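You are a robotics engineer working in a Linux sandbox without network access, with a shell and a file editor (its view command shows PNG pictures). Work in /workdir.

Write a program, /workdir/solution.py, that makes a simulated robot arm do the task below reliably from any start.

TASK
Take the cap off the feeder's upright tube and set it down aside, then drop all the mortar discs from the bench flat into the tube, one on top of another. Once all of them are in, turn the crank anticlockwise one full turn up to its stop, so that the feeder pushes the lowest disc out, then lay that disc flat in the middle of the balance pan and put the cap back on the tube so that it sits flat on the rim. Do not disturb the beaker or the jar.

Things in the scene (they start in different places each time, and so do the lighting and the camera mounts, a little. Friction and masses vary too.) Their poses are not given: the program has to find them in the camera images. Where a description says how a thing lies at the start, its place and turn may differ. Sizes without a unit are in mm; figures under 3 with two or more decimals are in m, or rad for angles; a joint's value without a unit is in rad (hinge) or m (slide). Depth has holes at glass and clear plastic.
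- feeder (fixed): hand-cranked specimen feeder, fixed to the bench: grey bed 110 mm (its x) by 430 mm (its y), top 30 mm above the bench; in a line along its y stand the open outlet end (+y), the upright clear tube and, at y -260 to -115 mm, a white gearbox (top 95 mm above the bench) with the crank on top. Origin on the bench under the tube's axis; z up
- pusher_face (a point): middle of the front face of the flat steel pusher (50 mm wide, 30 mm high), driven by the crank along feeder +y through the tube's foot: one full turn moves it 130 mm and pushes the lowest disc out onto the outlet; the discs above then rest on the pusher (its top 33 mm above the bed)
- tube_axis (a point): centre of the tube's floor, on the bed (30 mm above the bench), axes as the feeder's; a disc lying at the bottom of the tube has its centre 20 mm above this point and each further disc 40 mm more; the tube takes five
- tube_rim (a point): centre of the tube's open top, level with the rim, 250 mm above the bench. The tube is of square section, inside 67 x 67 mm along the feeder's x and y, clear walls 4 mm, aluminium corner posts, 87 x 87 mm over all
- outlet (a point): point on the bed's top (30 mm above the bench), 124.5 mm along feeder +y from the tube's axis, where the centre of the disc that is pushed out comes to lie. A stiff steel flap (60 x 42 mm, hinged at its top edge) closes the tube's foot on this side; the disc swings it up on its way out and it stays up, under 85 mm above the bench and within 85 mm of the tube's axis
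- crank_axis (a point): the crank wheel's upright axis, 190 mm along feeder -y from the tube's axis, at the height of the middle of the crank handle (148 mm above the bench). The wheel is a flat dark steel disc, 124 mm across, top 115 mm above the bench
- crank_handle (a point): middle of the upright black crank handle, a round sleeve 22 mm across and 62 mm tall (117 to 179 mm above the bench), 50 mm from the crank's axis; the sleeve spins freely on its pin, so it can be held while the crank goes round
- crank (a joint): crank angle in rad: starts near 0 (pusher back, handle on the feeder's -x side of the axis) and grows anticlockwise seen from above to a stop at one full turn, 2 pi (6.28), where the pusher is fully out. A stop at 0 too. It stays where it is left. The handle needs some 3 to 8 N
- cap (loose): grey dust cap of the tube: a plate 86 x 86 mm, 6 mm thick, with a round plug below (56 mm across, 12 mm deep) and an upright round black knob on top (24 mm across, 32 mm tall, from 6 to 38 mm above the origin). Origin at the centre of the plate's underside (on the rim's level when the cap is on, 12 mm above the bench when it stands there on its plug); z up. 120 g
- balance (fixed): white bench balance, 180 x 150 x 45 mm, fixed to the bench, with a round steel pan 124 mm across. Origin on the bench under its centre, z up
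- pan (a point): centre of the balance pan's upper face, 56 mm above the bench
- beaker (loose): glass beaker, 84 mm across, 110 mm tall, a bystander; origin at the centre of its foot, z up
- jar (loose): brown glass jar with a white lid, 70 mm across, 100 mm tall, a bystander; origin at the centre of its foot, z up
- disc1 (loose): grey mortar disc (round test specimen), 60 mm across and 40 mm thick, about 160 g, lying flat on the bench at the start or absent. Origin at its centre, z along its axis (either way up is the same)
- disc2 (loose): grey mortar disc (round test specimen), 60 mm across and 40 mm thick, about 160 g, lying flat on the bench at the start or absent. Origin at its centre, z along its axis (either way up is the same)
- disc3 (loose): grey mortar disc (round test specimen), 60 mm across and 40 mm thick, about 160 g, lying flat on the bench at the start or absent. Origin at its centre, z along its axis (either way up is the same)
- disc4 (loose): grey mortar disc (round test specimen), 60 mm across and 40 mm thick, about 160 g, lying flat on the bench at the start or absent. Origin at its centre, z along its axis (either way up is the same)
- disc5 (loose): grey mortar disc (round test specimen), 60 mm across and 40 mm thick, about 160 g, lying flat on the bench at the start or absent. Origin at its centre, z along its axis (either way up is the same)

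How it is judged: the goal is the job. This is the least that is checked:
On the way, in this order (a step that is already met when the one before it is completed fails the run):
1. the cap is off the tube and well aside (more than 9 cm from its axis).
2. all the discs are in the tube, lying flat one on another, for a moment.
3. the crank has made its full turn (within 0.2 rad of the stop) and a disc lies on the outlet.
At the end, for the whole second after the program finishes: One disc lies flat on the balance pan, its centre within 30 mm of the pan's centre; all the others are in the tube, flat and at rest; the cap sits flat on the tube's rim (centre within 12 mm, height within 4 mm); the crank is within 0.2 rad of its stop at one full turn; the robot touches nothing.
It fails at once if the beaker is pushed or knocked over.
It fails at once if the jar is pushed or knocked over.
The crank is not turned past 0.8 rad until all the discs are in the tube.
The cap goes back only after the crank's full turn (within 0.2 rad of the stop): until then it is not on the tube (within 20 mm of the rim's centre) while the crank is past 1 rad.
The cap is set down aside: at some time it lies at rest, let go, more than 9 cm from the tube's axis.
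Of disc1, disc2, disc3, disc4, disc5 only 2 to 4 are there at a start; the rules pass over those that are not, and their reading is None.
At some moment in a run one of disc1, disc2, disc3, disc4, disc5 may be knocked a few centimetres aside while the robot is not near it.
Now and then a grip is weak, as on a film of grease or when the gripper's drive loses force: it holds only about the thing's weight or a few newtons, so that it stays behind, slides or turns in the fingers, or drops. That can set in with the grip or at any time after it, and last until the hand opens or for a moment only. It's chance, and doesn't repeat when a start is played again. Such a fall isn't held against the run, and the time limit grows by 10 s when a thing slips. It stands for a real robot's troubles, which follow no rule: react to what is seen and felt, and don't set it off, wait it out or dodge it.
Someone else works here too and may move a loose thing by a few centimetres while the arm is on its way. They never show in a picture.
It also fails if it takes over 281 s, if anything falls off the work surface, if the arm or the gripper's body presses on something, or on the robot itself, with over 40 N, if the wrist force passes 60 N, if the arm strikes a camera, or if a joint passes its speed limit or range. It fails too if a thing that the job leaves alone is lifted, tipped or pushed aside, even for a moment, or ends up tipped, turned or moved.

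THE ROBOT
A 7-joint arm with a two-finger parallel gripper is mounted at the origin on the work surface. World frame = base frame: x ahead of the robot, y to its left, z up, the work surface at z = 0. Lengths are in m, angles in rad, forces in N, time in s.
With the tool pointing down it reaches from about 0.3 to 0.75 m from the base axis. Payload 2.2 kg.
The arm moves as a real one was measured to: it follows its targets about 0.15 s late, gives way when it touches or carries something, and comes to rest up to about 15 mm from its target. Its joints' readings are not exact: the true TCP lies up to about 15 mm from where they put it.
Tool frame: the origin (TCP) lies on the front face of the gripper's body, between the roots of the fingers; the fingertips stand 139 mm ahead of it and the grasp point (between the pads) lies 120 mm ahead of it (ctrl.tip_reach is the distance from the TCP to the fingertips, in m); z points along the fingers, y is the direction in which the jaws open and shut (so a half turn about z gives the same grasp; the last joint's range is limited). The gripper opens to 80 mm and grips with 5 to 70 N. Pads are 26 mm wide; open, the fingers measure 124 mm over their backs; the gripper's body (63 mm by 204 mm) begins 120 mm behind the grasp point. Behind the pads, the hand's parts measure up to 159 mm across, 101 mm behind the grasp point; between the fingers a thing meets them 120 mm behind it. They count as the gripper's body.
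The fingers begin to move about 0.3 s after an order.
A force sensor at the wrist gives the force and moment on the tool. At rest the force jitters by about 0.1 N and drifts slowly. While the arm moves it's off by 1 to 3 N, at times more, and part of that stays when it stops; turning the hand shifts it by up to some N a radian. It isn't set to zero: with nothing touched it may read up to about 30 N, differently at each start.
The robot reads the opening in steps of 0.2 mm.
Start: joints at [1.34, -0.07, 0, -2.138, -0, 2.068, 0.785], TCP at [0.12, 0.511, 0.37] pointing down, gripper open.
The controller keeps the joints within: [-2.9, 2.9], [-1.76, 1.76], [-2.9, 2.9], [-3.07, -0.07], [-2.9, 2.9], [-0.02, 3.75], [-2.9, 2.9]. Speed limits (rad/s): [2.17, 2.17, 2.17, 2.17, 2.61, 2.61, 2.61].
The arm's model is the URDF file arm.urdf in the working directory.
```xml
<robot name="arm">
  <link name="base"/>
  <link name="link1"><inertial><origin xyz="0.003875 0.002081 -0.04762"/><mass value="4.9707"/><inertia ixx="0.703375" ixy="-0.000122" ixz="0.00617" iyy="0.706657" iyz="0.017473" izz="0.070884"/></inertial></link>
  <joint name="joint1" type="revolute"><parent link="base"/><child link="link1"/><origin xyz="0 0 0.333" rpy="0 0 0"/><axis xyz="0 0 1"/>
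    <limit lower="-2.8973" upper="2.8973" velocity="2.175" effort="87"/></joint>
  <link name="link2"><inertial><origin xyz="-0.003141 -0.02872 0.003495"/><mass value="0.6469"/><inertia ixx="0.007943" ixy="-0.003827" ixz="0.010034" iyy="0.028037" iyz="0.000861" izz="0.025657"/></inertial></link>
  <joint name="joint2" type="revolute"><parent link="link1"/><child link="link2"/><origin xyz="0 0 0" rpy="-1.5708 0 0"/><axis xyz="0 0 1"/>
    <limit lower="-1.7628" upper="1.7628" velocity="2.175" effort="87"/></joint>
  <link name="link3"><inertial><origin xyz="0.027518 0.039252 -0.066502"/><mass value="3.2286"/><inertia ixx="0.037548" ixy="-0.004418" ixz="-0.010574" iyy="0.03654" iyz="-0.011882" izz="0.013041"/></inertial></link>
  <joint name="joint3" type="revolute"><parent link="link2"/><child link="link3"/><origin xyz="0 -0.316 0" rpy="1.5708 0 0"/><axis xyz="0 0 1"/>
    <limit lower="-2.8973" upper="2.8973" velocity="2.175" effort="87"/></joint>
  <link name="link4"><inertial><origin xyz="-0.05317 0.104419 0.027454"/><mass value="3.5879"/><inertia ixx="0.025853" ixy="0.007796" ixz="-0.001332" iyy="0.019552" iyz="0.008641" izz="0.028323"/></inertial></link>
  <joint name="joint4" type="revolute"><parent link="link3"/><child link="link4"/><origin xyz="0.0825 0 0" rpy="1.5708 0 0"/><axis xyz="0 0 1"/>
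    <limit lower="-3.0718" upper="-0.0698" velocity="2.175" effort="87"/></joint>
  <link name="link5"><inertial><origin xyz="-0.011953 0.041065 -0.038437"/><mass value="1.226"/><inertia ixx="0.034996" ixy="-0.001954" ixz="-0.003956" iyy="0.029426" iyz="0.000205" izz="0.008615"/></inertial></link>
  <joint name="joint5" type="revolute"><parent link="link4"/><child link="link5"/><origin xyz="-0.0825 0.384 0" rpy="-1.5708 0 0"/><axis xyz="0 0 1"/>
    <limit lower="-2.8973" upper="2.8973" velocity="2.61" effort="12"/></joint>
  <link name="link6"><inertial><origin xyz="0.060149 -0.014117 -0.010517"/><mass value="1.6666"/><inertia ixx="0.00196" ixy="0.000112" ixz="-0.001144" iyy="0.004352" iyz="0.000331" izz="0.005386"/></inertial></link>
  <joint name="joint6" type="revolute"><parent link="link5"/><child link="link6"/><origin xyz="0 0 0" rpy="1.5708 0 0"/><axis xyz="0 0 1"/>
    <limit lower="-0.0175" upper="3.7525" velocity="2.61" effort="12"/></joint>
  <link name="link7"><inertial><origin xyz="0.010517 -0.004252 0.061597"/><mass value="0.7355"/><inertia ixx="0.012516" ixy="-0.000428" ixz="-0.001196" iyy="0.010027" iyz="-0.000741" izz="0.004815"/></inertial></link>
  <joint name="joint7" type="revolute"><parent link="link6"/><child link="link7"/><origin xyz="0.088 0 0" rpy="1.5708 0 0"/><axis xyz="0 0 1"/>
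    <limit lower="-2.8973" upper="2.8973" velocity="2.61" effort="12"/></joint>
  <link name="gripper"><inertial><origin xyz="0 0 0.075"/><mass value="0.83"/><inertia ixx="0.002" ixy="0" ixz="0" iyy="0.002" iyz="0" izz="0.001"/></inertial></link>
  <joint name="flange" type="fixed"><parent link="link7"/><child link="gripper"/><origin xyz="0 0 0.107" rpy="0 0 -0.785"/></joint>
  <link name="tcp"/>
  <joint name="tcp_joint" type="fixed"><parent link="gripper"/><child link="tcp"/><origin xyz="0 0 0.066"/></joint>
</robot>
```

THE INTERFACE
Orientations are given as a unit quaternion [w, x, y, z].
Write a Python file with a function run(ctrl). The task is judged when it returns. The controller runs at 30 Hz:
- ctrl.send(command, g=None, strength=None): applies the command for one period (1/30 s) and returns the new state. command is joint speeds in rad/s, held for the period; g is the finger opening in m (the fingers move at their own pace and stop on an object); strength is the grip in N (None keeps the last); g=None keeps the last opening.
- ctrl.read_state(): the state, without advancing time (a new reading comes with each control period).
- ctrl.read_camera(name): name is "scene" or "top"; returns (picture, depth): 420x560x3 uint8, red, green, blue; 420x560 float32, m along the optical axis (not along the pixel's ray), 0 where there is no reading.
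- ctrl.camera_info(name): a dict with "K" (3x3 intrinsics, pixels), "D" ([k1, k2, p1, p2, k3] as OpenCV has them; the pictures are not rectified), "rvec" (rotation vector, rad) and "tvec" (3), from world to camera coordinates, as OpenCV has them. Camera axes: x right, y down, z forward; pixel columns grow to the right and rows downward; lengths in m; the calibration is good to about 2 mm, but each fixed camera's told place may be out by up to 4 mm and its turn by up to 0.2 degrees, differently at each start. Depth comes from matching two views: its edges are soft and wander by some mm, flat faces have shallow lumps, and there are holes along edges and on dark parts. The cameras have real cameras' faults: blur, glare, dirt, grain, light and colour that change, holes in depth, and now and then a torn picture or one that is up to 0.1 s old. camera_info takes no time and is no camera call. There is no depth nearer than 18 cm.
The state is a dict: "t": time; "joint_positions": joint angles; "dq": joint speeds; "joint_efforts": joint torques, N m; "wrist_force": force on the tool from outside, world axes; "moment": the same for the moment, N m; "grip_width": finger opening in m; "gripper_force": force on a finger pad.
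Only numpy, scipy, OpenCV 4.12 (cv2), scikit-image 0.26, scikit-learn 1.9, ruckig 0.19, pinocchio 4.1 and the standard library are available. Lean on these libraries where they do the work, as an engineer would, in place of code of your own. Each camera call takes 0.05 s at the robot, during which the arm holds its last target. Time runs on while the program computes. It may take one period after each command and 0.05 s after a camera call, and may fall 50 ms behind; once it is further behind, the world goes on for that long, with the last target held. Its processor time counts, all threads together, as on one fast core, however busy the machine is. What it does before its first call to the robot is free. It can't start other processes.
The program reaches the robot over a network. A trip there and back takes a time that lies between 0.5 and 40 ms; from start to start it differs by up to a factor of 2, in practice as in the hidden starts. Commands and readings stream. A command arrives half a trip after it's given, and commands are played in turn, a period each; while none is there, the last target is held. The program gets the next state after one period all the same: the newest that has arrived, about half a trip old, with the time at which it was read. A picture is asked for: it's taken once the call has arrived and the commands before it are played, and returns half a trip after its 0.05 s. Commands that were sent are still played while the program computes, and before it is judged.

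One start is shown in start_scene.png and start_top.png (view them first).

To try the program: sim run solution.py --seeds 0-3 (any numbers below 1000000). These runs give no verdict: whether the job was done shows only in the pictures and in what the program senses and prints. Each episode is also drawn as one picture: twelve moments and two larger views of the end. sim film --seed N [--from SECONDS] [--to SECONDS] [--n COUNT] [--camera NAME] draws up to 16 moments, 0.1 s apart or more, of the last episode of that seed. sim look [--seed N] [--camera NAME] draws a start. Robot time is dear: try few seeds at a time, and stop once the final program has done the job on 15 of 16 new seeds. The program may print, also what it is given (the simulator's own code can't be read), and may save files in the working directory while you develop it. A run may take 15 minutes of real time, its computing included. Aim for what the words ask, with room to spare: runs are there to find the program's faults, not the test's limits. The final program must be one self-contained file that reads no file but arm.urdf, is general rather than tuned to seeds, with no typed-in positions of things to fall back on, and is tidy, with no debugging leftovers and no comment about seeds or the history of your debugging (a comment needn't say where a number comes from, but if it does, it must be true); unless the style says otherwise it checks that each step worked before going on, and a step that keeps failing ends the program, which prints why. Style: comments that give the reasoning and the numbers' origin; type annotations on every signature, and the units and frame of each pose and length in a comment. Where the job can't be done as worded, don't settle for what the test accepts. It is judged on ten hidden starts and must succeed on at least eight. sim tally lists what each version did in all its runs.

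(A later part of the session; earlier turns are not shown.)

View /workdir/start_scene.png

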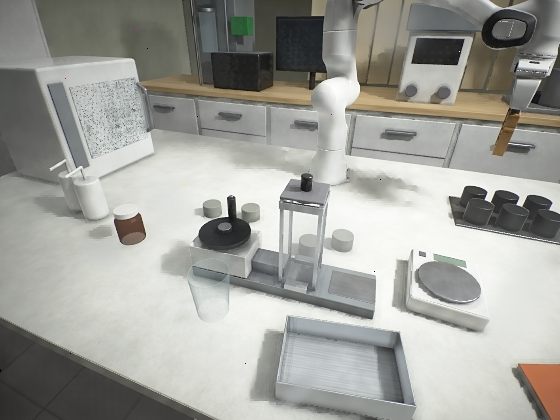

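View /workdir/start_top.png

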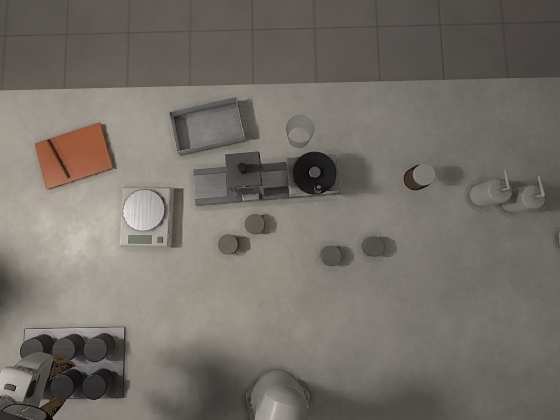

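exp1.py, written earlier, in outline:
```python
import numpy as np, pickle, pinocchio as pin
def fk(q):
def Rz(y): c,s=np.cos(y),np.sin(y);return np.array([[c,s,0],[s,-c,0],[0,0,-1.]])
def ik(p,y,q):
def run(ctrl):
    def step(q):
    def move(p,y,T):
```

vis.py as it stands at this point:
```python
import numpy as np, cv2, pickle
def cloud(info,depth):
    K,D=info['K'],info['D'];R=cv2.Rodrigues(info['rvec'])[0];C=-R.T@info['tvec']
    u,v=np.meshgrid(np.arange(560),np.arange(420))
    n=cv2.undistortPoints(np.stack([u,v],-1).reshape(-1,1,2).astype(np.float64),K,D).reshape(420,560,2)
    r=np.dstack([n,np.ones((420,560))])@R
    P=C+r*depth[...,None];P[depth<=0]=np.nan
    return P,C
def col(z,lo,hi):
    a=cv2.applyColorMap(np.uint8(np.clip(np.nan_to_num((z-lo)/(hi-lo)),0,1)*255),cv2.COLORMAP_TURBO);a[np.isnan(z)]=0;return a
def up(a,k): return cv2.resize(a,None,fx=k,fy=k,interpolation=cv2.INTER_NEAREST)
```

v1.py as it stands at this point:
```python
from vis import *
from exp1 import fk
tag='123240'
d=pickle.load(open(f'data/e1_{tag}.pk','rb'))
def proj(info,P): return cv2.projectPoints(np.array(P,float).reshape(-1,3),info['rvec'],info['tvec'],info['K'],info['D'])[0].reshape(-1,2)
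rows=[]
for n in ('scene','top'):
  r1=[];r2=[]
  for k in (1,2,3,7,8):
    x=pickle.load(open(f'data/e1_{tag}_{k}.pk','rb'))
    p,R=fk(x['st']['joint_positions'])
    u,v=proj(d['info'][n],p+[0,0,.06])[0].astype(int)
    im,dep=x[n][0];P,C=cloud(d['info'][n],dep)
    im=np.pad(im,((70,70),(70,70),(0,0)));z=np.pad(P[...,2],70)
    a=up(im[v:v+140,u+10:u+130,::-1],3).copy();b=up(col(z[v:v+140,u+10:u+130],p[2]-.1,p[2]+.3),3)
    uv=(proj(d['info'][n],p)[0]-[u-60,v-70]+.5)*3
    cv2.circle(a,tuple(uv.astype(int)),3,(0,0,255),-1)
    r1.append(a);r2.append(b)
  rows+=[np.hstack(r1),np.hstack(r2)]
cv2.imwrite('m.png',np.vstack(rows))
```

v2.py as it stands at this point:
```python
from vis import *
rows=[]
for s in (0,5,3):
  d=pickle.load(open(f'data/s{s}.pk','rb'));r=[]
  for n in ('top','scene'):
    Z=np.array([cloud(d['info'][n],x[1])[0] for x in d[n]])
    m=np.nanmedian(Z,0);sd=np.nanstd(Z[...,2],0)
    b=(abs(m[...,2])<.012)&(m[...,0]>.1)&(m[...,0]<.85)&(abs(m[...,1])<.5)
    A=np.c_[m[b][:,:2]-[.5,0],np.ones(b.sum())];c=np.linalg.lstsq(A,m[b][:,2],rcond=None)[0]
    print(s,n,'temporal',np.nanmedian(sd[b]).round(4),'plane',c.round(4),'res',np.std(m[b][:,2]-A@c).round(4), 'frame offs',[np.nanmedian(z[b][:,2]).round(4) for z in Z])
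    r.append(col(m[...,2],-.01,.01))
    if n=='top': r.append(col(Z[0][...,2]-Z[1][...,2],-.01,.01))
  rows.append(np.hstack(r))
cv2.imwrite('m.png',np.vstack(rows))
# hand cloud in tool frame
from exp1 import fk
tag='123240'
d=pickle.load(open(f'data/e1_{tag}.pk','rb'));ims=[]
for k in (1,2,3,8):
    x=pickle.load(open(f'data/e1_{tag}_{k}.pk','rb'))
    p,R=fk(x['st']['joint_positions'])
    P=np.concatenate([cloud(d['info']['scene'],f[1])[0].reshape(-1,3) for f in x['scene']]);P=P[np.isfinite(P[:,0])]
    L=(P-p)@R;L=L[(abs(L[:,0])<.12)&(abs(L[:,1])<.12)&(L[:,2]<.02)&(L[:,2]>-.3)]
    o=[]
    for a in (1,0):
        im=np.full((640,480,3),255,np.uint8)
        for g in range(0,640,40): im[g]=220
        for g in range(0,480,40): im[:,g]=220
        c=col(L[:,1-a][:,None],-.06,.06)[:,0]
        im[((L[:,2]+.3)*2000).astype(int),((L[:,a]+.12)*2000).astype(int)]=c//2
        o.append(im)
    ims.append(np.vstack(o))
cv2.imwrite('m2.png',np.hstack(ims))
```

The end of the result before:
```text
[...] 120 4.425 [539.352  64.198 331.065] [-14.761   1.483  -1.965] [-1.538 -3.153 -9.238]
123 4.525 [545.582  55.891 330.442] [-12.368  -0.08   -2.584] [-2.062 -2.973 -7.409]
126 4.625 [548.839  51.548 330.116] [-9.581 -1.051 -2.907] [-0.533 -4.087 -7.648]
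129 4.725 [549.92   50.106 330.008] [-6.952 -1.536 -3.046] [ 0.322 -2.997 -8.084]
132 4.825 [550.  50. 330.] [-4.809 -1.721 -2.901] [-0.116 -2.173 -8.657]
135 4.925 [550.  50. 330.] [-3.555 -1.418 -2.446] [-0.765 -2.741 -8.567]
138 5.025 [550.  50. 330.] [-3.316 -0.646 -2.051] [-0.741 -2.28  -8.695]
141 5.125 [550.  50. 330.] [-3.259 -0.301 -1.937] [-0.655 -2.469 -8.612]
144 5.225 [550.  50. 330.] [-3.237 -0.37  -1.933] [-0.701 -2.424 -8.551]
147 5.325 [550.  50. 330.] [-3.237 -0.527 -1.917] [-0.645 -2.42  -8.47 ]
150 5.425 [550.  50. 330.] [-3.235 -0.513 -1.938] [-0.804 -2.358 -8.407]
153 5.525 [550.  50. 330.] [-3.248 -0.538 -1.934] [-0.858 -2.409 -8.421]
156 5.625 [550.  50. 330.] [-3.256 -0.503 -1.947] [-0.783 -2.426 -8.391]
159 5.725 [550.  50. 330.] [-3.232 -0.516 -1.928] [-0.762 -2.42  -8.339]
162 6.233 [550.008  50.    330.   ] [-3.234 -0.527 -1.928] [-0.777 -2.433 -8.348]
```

```bash
cd /workdir; cat > dyn2.py <<'E'
import pickle,numpy as np,pinocchio as pin
from exp1 import *
from scipy.optimize import least_squares
np.set_printoptions(precision=3,suppress=True,linewidth=160)
for tag in ('123240','125006'):
  d=pickle.load(open(f'data/e1_{tag}.pk','rb'))
  qt=np.array([l[0] for l in d['log']]);q=np.array([l[1]['joint_positions'] for l in d['log']]);dq=np.array([l[1]['dq'] for l in d['log']]);tau=np.array([l[1]['joint_efforts'] for l in d['log']]);t=np.array([l[1]['t'] for l in d['log']])
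  F8=M.getFrameId('gripper')
  Js=np.array([pin.computeFrameJacobian(M,Dd,x,F8,pin.LOCAL_WORLD_ALIGNED).copy() for x in q])
  g=np.array([pin.computeGeneralizedGravity(M,Dd,x).copy() for x in q])
  ddq=np.gradient(dq,axis=0)*30
  idy=np.array([pin.rnea(M,Dd,a,b,c).copy() for a,b,c in zip(q,dq,ddq)])
  n=np.arange(len(q))
  def tq(x):
    qd=np.array([np.interp(n-x[0],n,qt[:,j]) for j in range(7)]).T
    K=np.diag(x[1:8])+np.einsum('nji,j,njk->nik',Js,np.repeat(x[8:10],3),Js)
    D=np.diag(x[10:17])+np.einsum('nji,j,njk->nik',Js,np.repeat(x[17:19],3),Js)
    return np.einsum('nij,nj->ni',K,qd-q)-np.einsum('nij,nj->ni',D,dq)
  x0=np.r_[2,40,30,50,25,35,25,10,750,15,4,6,5,5,3,2,1,37,2.]
  def res(x):
    r=tq(x)-(tau-g);return (r-r.mean(0)).ravel()
  r=least_squares(res,x0);print(r.x,np.std(r.fun))
  x0[0]=r.x[0];print(np.std(res(x0)))
  fr=tq(x0)-(idy-g)
  for j in range(7):
    m=abs(dq[:,j])>.01
    if m.sum()>20:
      A=np.c_[np.sign(dq[m,j]),dq[m,j],np.ones(m.sum()),ddq[m,j]];c=np.linalg.lstsq(A,fr[m,j],rcond=None)[0];print(j,m.sum(),c,np.std(fr[m,j]-A@c))
w=np.array([l[1]['grip_width'] for l in d['log']]);i=np.argmax(w<.08);print(w[i-3:i+30])
E
python3 dyn2.py
cat > v3.py <<'E'
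from vis import *
ims=[]
for s in (0,5):
  d=pickle.load(open(f'data/s{s}.pk','rb'))
  T=np.nanmedian([cloud(d['info']['top'],x[1])[0] for x in d['top']],0).reshape(-1,3)
  S=np.nanmedian([cloud(d['info']['scene'],x[1])[0] for x in d['scene']],0).reshape(-1,3)
  ok=(T[:,0]>.3)&(T[:,0]<.8)&(abs(T[:,1])<.35)
  c=T[ok&(abs(T[:,2]-.256)<.006)].mean(0);w=T[ok&(abs(T[:,2]-.115)<.006)].mean(0)
  y=(c-w)[:2];y/=np.linalg.norm(y);R=np.array([[y[1],y[0],0],[-y[0],y[1],0],[0,0,1]]);print(c,w)
  o=[]
  for a,b in ((1,2),(1,0)):
    im=np.full((640 if b==2 else 320,960,3),255,np.uint8)
    im[::40]=220;im[:,::40]=220
    for P,cl in ((T,(0,0,255)),(S,(160,0,0))):
      L=(P-[c[0],c[1],0])@R;L=L[(abs(L[:,0])<.075)&(L[:,1]>-.28)&(L[:,1]<.195)&(L[:,2]>(.0 if b==2 else .012))&(L[:,2]<.3)]
      im[(((.3 if b==2 else .08)-L[:,b])*2000).astype(int),((L[:,a]+.28)*2000).astype(int)]=cl
    o.append(im)
  ims.append(np.vstack(o))
cv2.imwrite('m.png',np.hstack(ims))
E
python3 -W ignore v3.py
```

View /workdir/m.png

```text
[  2.938  39.227  28.401  51.176  25.69   25.222  26.122  10.661 760.793  13.557   5.685   6.191   6.275   6.253  -1.986   2.299   1.263  35.004   1.775] 0.05648250495179643
0.13808101901262276
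0 250 [0.991 1.623 0.193 0.134] 0.10942066613597243
1 230 [ 1.396  0.632 -0.831  0.282] 0.1441510571812433
2 154 [ 0.754 -0.002  0.182  0.157] 0.11228134960824979
3 266 [0.737 1.015 0.86  0.091] 0.08653531357839392
5 159 [0.838 0.276 0.225 0.055] 0.026985446165938363
6 285 [0.373 0.206 0.011 0.043] 0.005317194989647868
[  2.937  39.292  28.409  51.139  25.712  48.233  26.296  10.575 761.449  13.575   5.723   6.208   6.332   6.287  -0.611   2.343   1.251  34.984   1.774] 0.056052193933988526
0.1400444173752954
0 250 [0.989 1.63  0.194 0.134] 0.11069786708772787
1 231 [ 1.396  0.629 -0.833  0.279] 0.14580981336557924
2 154 [0.754 0.005 0.18  0.148] 0.11557048266305678
3 263 [0.738 1.014 0.861 0.092] 0.08764779613557452
5 161 [0.838 0.275 0.226 0.054] 0.02762369827514932
6 282 [0.373 0.206 0.011 0.043] 0.005663412403580715
[0.08  0.08  0.08  0.079 0.077 0.074 0.071 0.068 0.064 0.061 0.058 0.054 0.051 0.048 0.044 0.041 0.038 0.034 0.031 0.028 0.024 0.021 0.018 0.014 0.011 0.008
 0.004 0.002 0.001 0.001 0.    0.    0.   ]
[ 0.58095131 -0.03713059  0.25671812] [ 0.56905276 -0.22300337  0.11625895]
[0.63146487 0.05505569 0.2557793 ] [ 0.6321753  -0.13055487  0.1153842 ]
```

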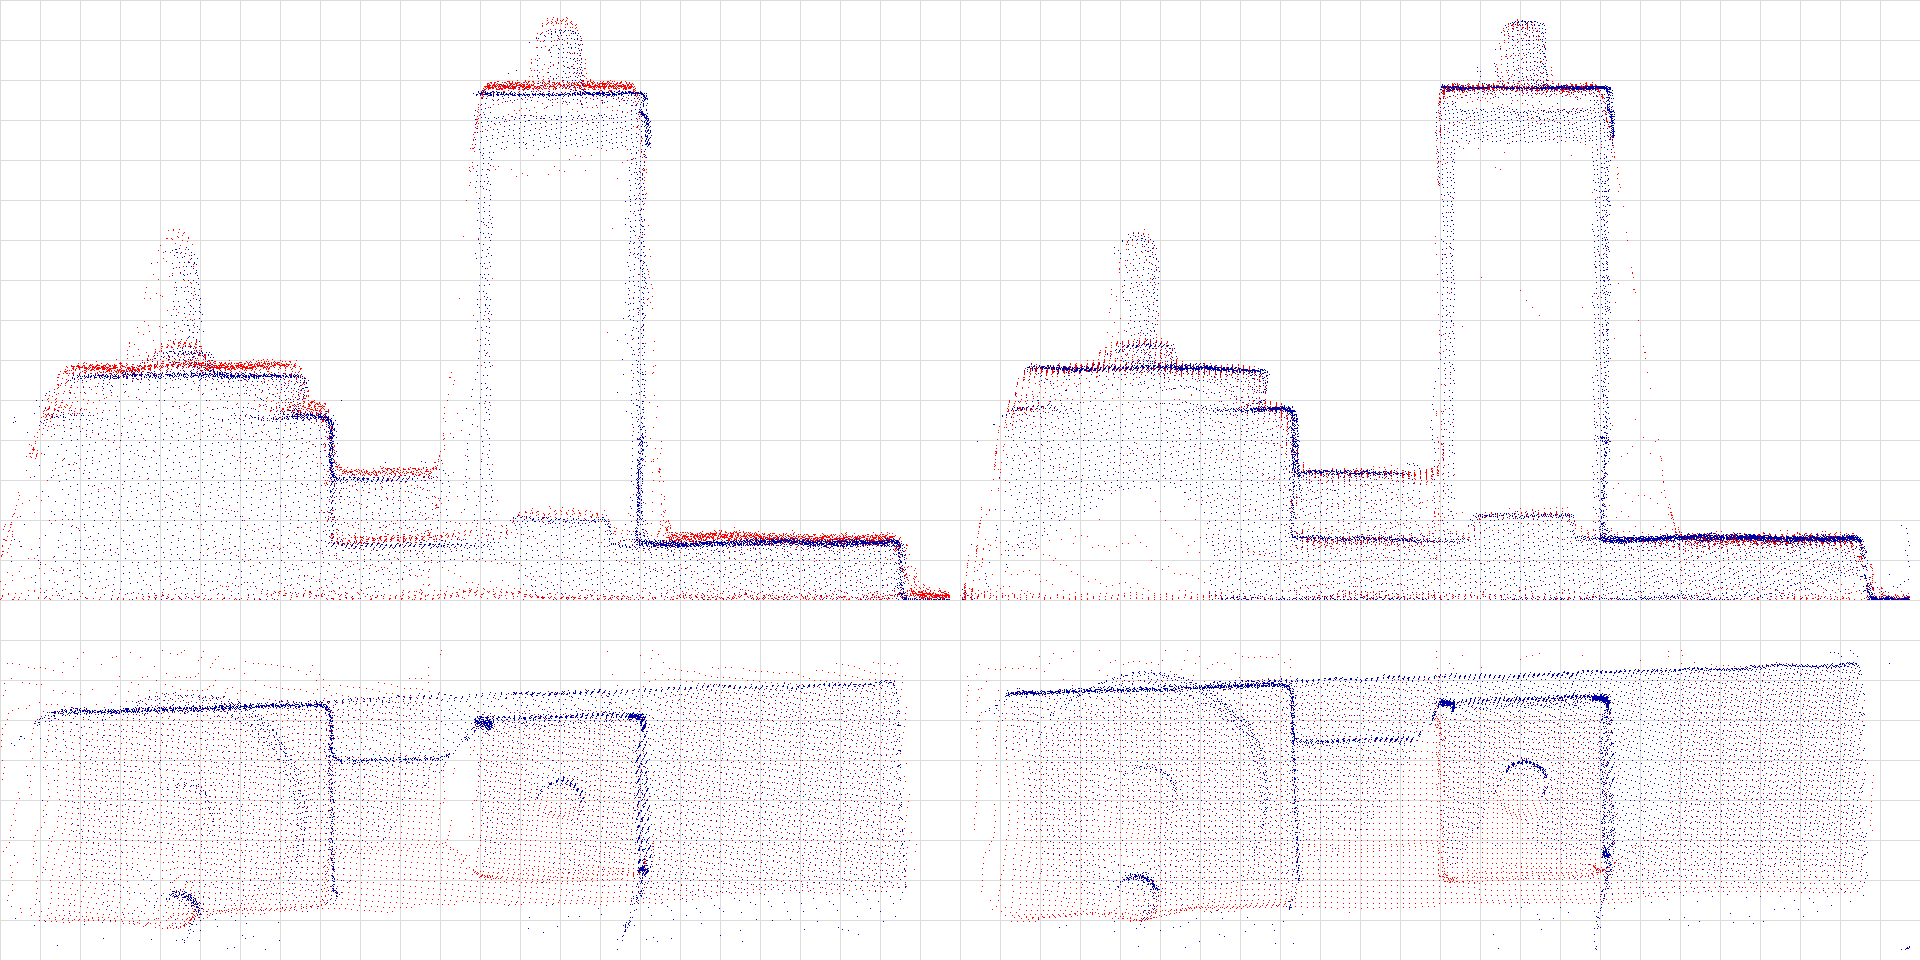

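```bash
cd /workdir; cat > hf.py <<'E'
from vis import *
from exp1 import *
from scipy.optimize import least_squares
np.set_printoptions(precision=1,suppress=True,linewidth=160)
KN=np.array([0,.02,.04,.06,.08,.1,.12])
def sdf(L,w,T,hw=.013,top=.123):
    s=-L[:,2];y=abs(L[:,1])-w/2
    t=np.interp(s,KN,T);sl=np.interp(s,(KN[1:]+KN[:-1])/2,np.diff(T)/.02)
    d=np.c_[abs(L[:,0])-hw,np.maximum(-y,(y-t)/np.hypot(1,sl)),np.maximum(-s,s-top)]
    return np.linalg.norm(np.maximum(d,0),axis=1)+np.minimum(d.max(1),0)
shots=[]
for tag in ('123240','125006'):
  d=pickle.load(open(f'data/e1_{tag}.pk','rb'))
  for k in range(1,10):
    x=pickle.load(open(f'data/e1_{tag}_{k}.pk','rb'));q=x['st']['joint_positions']
    p,R=fk(q)
    P=np.nanmedian([cloud(d['info']['scene'],f[1])[0].reshape(-1,3) for f in x['scene']],0);P=P[np.isfinite(P[:,0])]
    L=(P-p)@R;L=L[(abs(L[:,0])<.035)&(abs(L[:,1])<.1)&(L[:,2]<.02)&(L[:,2]>-.105)]
    shots.append((tag,k,q,p,R,L,x['st']['grip_width']))
T0=np.array([.002,.012,.021,.029,.035,.037,.0395])
def one(sh,T,hw=.013):
    L,w=sh[5:]
    r=least_squares(lambda o:sdf(L-o,w,T,hw),np.zeros(3),loss='soft_l1',f_scale=.002,x_scale=.01)
    return least_squares(lambda o:sdf(L-o,w,T,hw),r.x,loss='cauchy',f_scale=.0015,x_scale=.01)
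for sh in shots:
    r=one(sh,T0);print(sh[0],sh[1],sh[3]*1e3,len(sh[5]),round(sh[6],3),sh[4]@r.x*1e3,np.median(abs(r.fun)).round(4))
good=[s for s in shots if len(s[5])>300]
x0=np.r_[T0[1:],.013,np.concatenate([one(s,T0).x for s in good])]
r=least_squares(lambda x:np.concatenate([sdf(s[5]-x[7+3*i:10+3*i],s[6],np.r_[.002,x[:6]],x[6]) for i,s in enumerate(good)]),x0,loss='cauchy',f_scale=.0015,x_scale=.01)
print(r.x[:7]*1e3)
for i,s in enumerate(good):print(s[0],s[1],s[4]@r.x[7+3*i:10+3*i]*1e3)
E
python3 -W ignore hf.py
```

```text
123240 1 [546.8  49.5 328.1] 1787 0.08 [-2.3  8.6 -2.2] 0.0017
123240 2 [552.7  50.4 328.3] 1629 0.0 [ -2.2   4.1 -21. ] 0.0018
123240 3 [552.7  50.4 328.2] 1488 0.0 [ 0.2  6.2 -9.3] 0.0009
123240 4 [ 548.6 -149.9  328.1] 1342 0.0 [  0.6   7.1 -14.4] 0.0015
123240 5 [550.5 249.  328. ] 2370 0.0 [ -4.8   2.7 -12.1] 0.002
123240 6 [377.5 195.7 329. ] 1351 0.0 [ -5.7  -0.9 -19.3] 0.002
123240 7 [376.2 195.4  79.6] 754 0.0 [ -4.9   1.8 -12.1] 0.0015
123240 8 [376.2 195.4  79.6] 774 0.08 [ -4.9   0.8 -13.2] 0.0019
123240 9 [354.8 -96.4  79. ] 298 0.08 [-1.   6.  -4.3] 0.0012
125006 1 [546.8  49.4 328.1] 1749 0.08 [-1.8  8.7 -0.2] 0.0017
125006 2 [552.7  50.4 328.2] 1635 0.0 [ -1.7   4.  -19.9] 0.0017
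125006 3 [552.7  50.4 328.2] 1477 0.0 [ 1.4  6.1 -5.8] 0.0008
125006 4 [ 548.6 -149.8  328.1] 1359 0.0 [ 1.6  9.7 -4.7] 0.0014
125006 5 [550.5 249.  327.9] 2330 0.0 [ -4.6   1.9 -13.8] 0.002
125006 6 [377.5 195.7 329. ] 1346 0.0 [ -5.6   0.1 -11.9] 0.0022
125006 7 [376.1 195.4  79.5] 739 0.0 [-4.6  1.9 -2.3] 0.0013
125006 8 [376.1 195.4  79.5] 779 0.08 [ -5.3   0.6 -18.5] 0.002
125006 9 [354.8 -96.4  79. ] 246 0.08 [-4.7  5.6 -1.6] 0.0021
[10.8 21.8 29.5 36.7 42.8 43.6 22. ]
123240 1 [-11.2   8.2  -2.2]
123240 2 [-11.    1.2 -21.6]
123240 3 [ -7.3  -0.8 -20.6]
123240 4 [ -8.1   2.  -22.1]
123240 5 [-13.4  -0.3 -20.9]
123240 6 [-14.7  -1.7 -19.2]
123240 7 [-13.8  -2.9 -18.6]
123240 8 [-13.9   0.1 -19.1]
125006 1 [-10.7   8.4  -0.3]
125006 2 [-10.6   1.6 -20.3]
125006 3 [ -6.9  -0.7 -19.1]
125006 4 [-7.4  9.6 -4.7]
125006 5 [-13.3  -0.8 -20.4]
125006 6 [-14.6  -1.5 -18.5]
125006 7 [-13.5   2.1  -1.5]
125006 8 [-14.2  -0.2 -18.3]
```

```bash
cd /workdir; cat > hf2.py <<'E'
from vis import *
from exp1 import *
from scipy.optimize import least_squares
np.set_printoptions(precision=1,suppress=True,linewidth=160)
FS=np.array([0,.038,.085,.122]);FT=np.array([.002,.022,.038,.0395])
def ext(d): return np.linalg.norm(np.maximum(d,0),axis=1)+np.minimum(d.max(1),0)
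def sdf(L,w,bx=.0215):
    s=-L[:,2];y=abs(L[:,1])-w/2
    f=ext(np.c_[abs(L[:,0])-.013,np.maximum(-y,(y-np.interp(s,FS,FT))*.93),np.maximum(-s,s-FS[-1])])
    b=ext(np.c_[abs(L[:,0])-bx,abs(L[:,1])-.099,.1393-s])
    return f,b
def proj(info,P): return cv2.projectPoints(np.array(P,float).reshape(-1,3),info['rvec'],info['tvec'],info['K'],info['D'])[0].reshape(-1,2)
ims=[]
for tag in ('123240','125006'):
  d=pickle.load(open(f'data/e1_{tag}.pk','rb'));info=d['info']['scene']
  for k in range(1,10):
    x=pickle.load(open(f'data/e1_{tag}_{k}.pk','rb'));q=x['st']['joint_positions'];w=x['st']['grip_width']
    p,R=fk(q)
    P=np.nanmedian([cloud(info,f[1])[0] for f in x['scene']],0);C=cloud(info,x['scene'][0][1])[1]
    L=(P-p)@R
    fg=((abs(L[...,0])<.05)&(abs(L[...,1])<.125)&(L[...,2]<.025)&(L[...,2]>-.26)).astype(np.uint8)
    fg=cv2.morphologyEx(fg,cv2.MORPH_CLOSE,np.ones((3,3)))
    parts=[[(a,sg*(w/2+t),-s) for a in(-.013,.013) for s,tt in zip(FS,FT) for t in(0,tt)] for sg in(-1,1)]
    parts.append([(a,b,-s) for a in(-.018,.018) for b in(-.099,.099) for s in(.1393,.19)])
    U=4
    uv=[proj(info,np.array(v)@R.T+p) for v in parts];lo=np.floor(np.vstack(uv).min(0)).astype(int)-4;hi=np.ceil(np.vstack(uv).max(0)).astype(int)+4
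    lo[1]=int(uv[2][1::2,1].max())
    T=np.zeros(((hi[1]-lo[1])*U,(hi[0]-lo[0])*U),np.uint8)
    for a in uv: cv2.fillConvexPoly(T,cv2.convexHull(np.int32(np.round((a-lo+.5)*U-.5))),1)
    m=14;F=np.pad(fg,100)[100+lo[1]-m:100+hi[1]+m,100+lo[0]-m:100+hi[0]+m].astype(np.float32)
    F=cv2.resize(F,None,fx=U,fy=U)
    sc=cv2.matchTemplate(F,T.astype(np.float32),cv2.TM_CCOEFF_NORMED);_,best,_,at=cv2.minMaxLoc(sc)
    sh=np.array(at)/U-m
    Rc=cv2.Rodrigues(info['rvec'])[0];mid=p-R[:,2]*.08;z=(Rc@(mid-C))[2]
    o=Rc.T@np.r_[sh*z/info['K'][0,0],0];ray=(mid-C)/np.linalg.norm(mid-C)
    Q=L[(fg>0)&np.isfinite(L[...,0])];Q=Q[Q[:,2]>-.18];out=[]
    for j,sel in enumerate((Q[:,2]>-.11,Q[:,2]<-.15)):
      r=least_squares(lambda t:sdf(Q[sel]-(o+t*ray)@R,w)[j],[-.01],loss='cauchy',f_scale=.0015,x_scale=.01);out.append((o+r.x*ray)*1e3)
    print(tag,k,p*1e3,round(w,2),round(best,2),*out)
    v=np.dstack([F,np.zeros_like(F),np.zeros_like(F)]);v[at[1]:at[1]+T.shape[0],at[0]:at[0]+T.shape[1],2]=T
    ims.append(cv2.resize(np.uint8(v*255),(300,300)))
cv2.imwrite('m.png',np.vstack([np.hstack(ims[i:i+6]) for i in (0,6,12)]))
E
python3 -W ignore hf2.py
```

View /workdir/m.png

```text
123240 1 [546.8  49.5 328.1] 0.08 0.94 [21.8 14.  -4.1] [ -3.    6.3 -10. ]
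123240 2 [552.7  50.4 328.3] 0.0 0.94 [22.5 14.1 -3.4] [-2.9  6.3 -9.5]
123240 3 [552.7  50.4 328.2] 0.0 0.93 [-0.8  6.9 -8.5] [ -7.6   4.7 -10.1]
123240 4 [ 548.6 -149.9  328.1] 0.0 0.93 [ 0.9  6.  -8.3] [-1.2  4.7 -8.8]
123240 5 [550.5 249.  328. ] 0.0 0.95 [20.   5.7 -3.4] [-4.4  6.4 -9.2]
123240 6 [377.5 195.7 329. ] 0.0 0.95 [19.5  6.9 -3.2] [-4.1  5.9 -7.6]
123240 7 [376.2 195.4  79.6] 0.0 0.96 [21.   3.9  8.4] [-5.5  2.7 -5.2]
123240 8 [376.2 195.4  79.6] 0.08 0.95 [20.6  4.   7.5] [-5.6  2.9 -6. ]
123240 9 [354.8 -96.4  79. ] 0.08 0.79 [-1.   5.4 -4.5] [-4.7  3.9 -6.3]
125006 1 [546.8  49.4 328.1] 0.08 0.94 [22.3 13.4 -1.4] [-2.1  6.5 -7.3]
125006 2 [552.7  50.4 328.2] 0.0 0.95 [23.  14.  -1.1] [-2.2  6.9 -7.2]
125006 3 [552.7  50.4 328.2] 0.0 0.94 [-0.5  7.4 -6.8] [-7.   5.5 -8.4]
125006 4 [ 548.6 -149.8  328.1] 0.0 0.94 [ 1.9  6.7 -6.8] [-0.3  5.3 -7.3]
125006 5 [550.5 249.  327.9] 0.0 0.95 [20.2  5.4 -2.3] [-4.4  6.9 -8.3]
125006 6 [377.5 195.7 329. ] 0.0 0.95 [19.4  6.1 -1.1] [-4.   5.6 -5.5]
125006 7 [376.1 195.4  79.5] 0.0 0.97 [21.1  2.2  9. ] [-5.4  1.5 -4.7]
125006 8 [376.1 195.4  79.5] 0.08 0.96 [20.5  2.8  8.8] [-5.5  2.1 -4.6]
125006 9 [354.8 -96.4  79. ] 0.08 0.76 [-4.2  2.5 -3.9] [-3.5  2.7 -3.5]
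```

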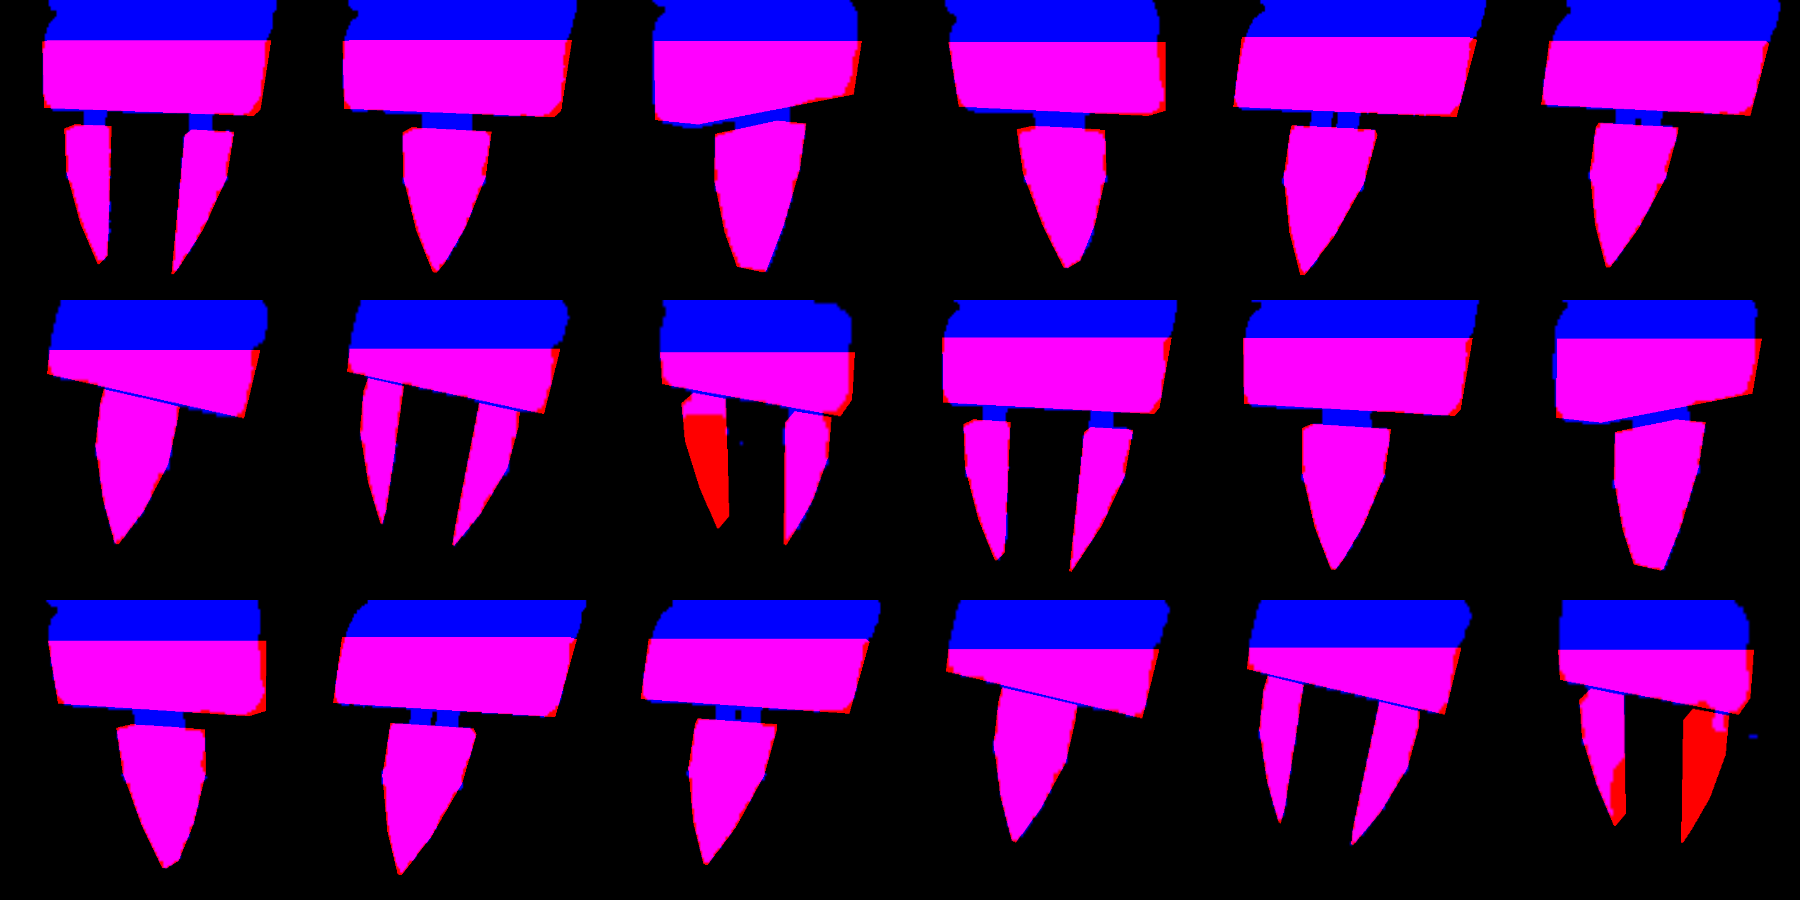

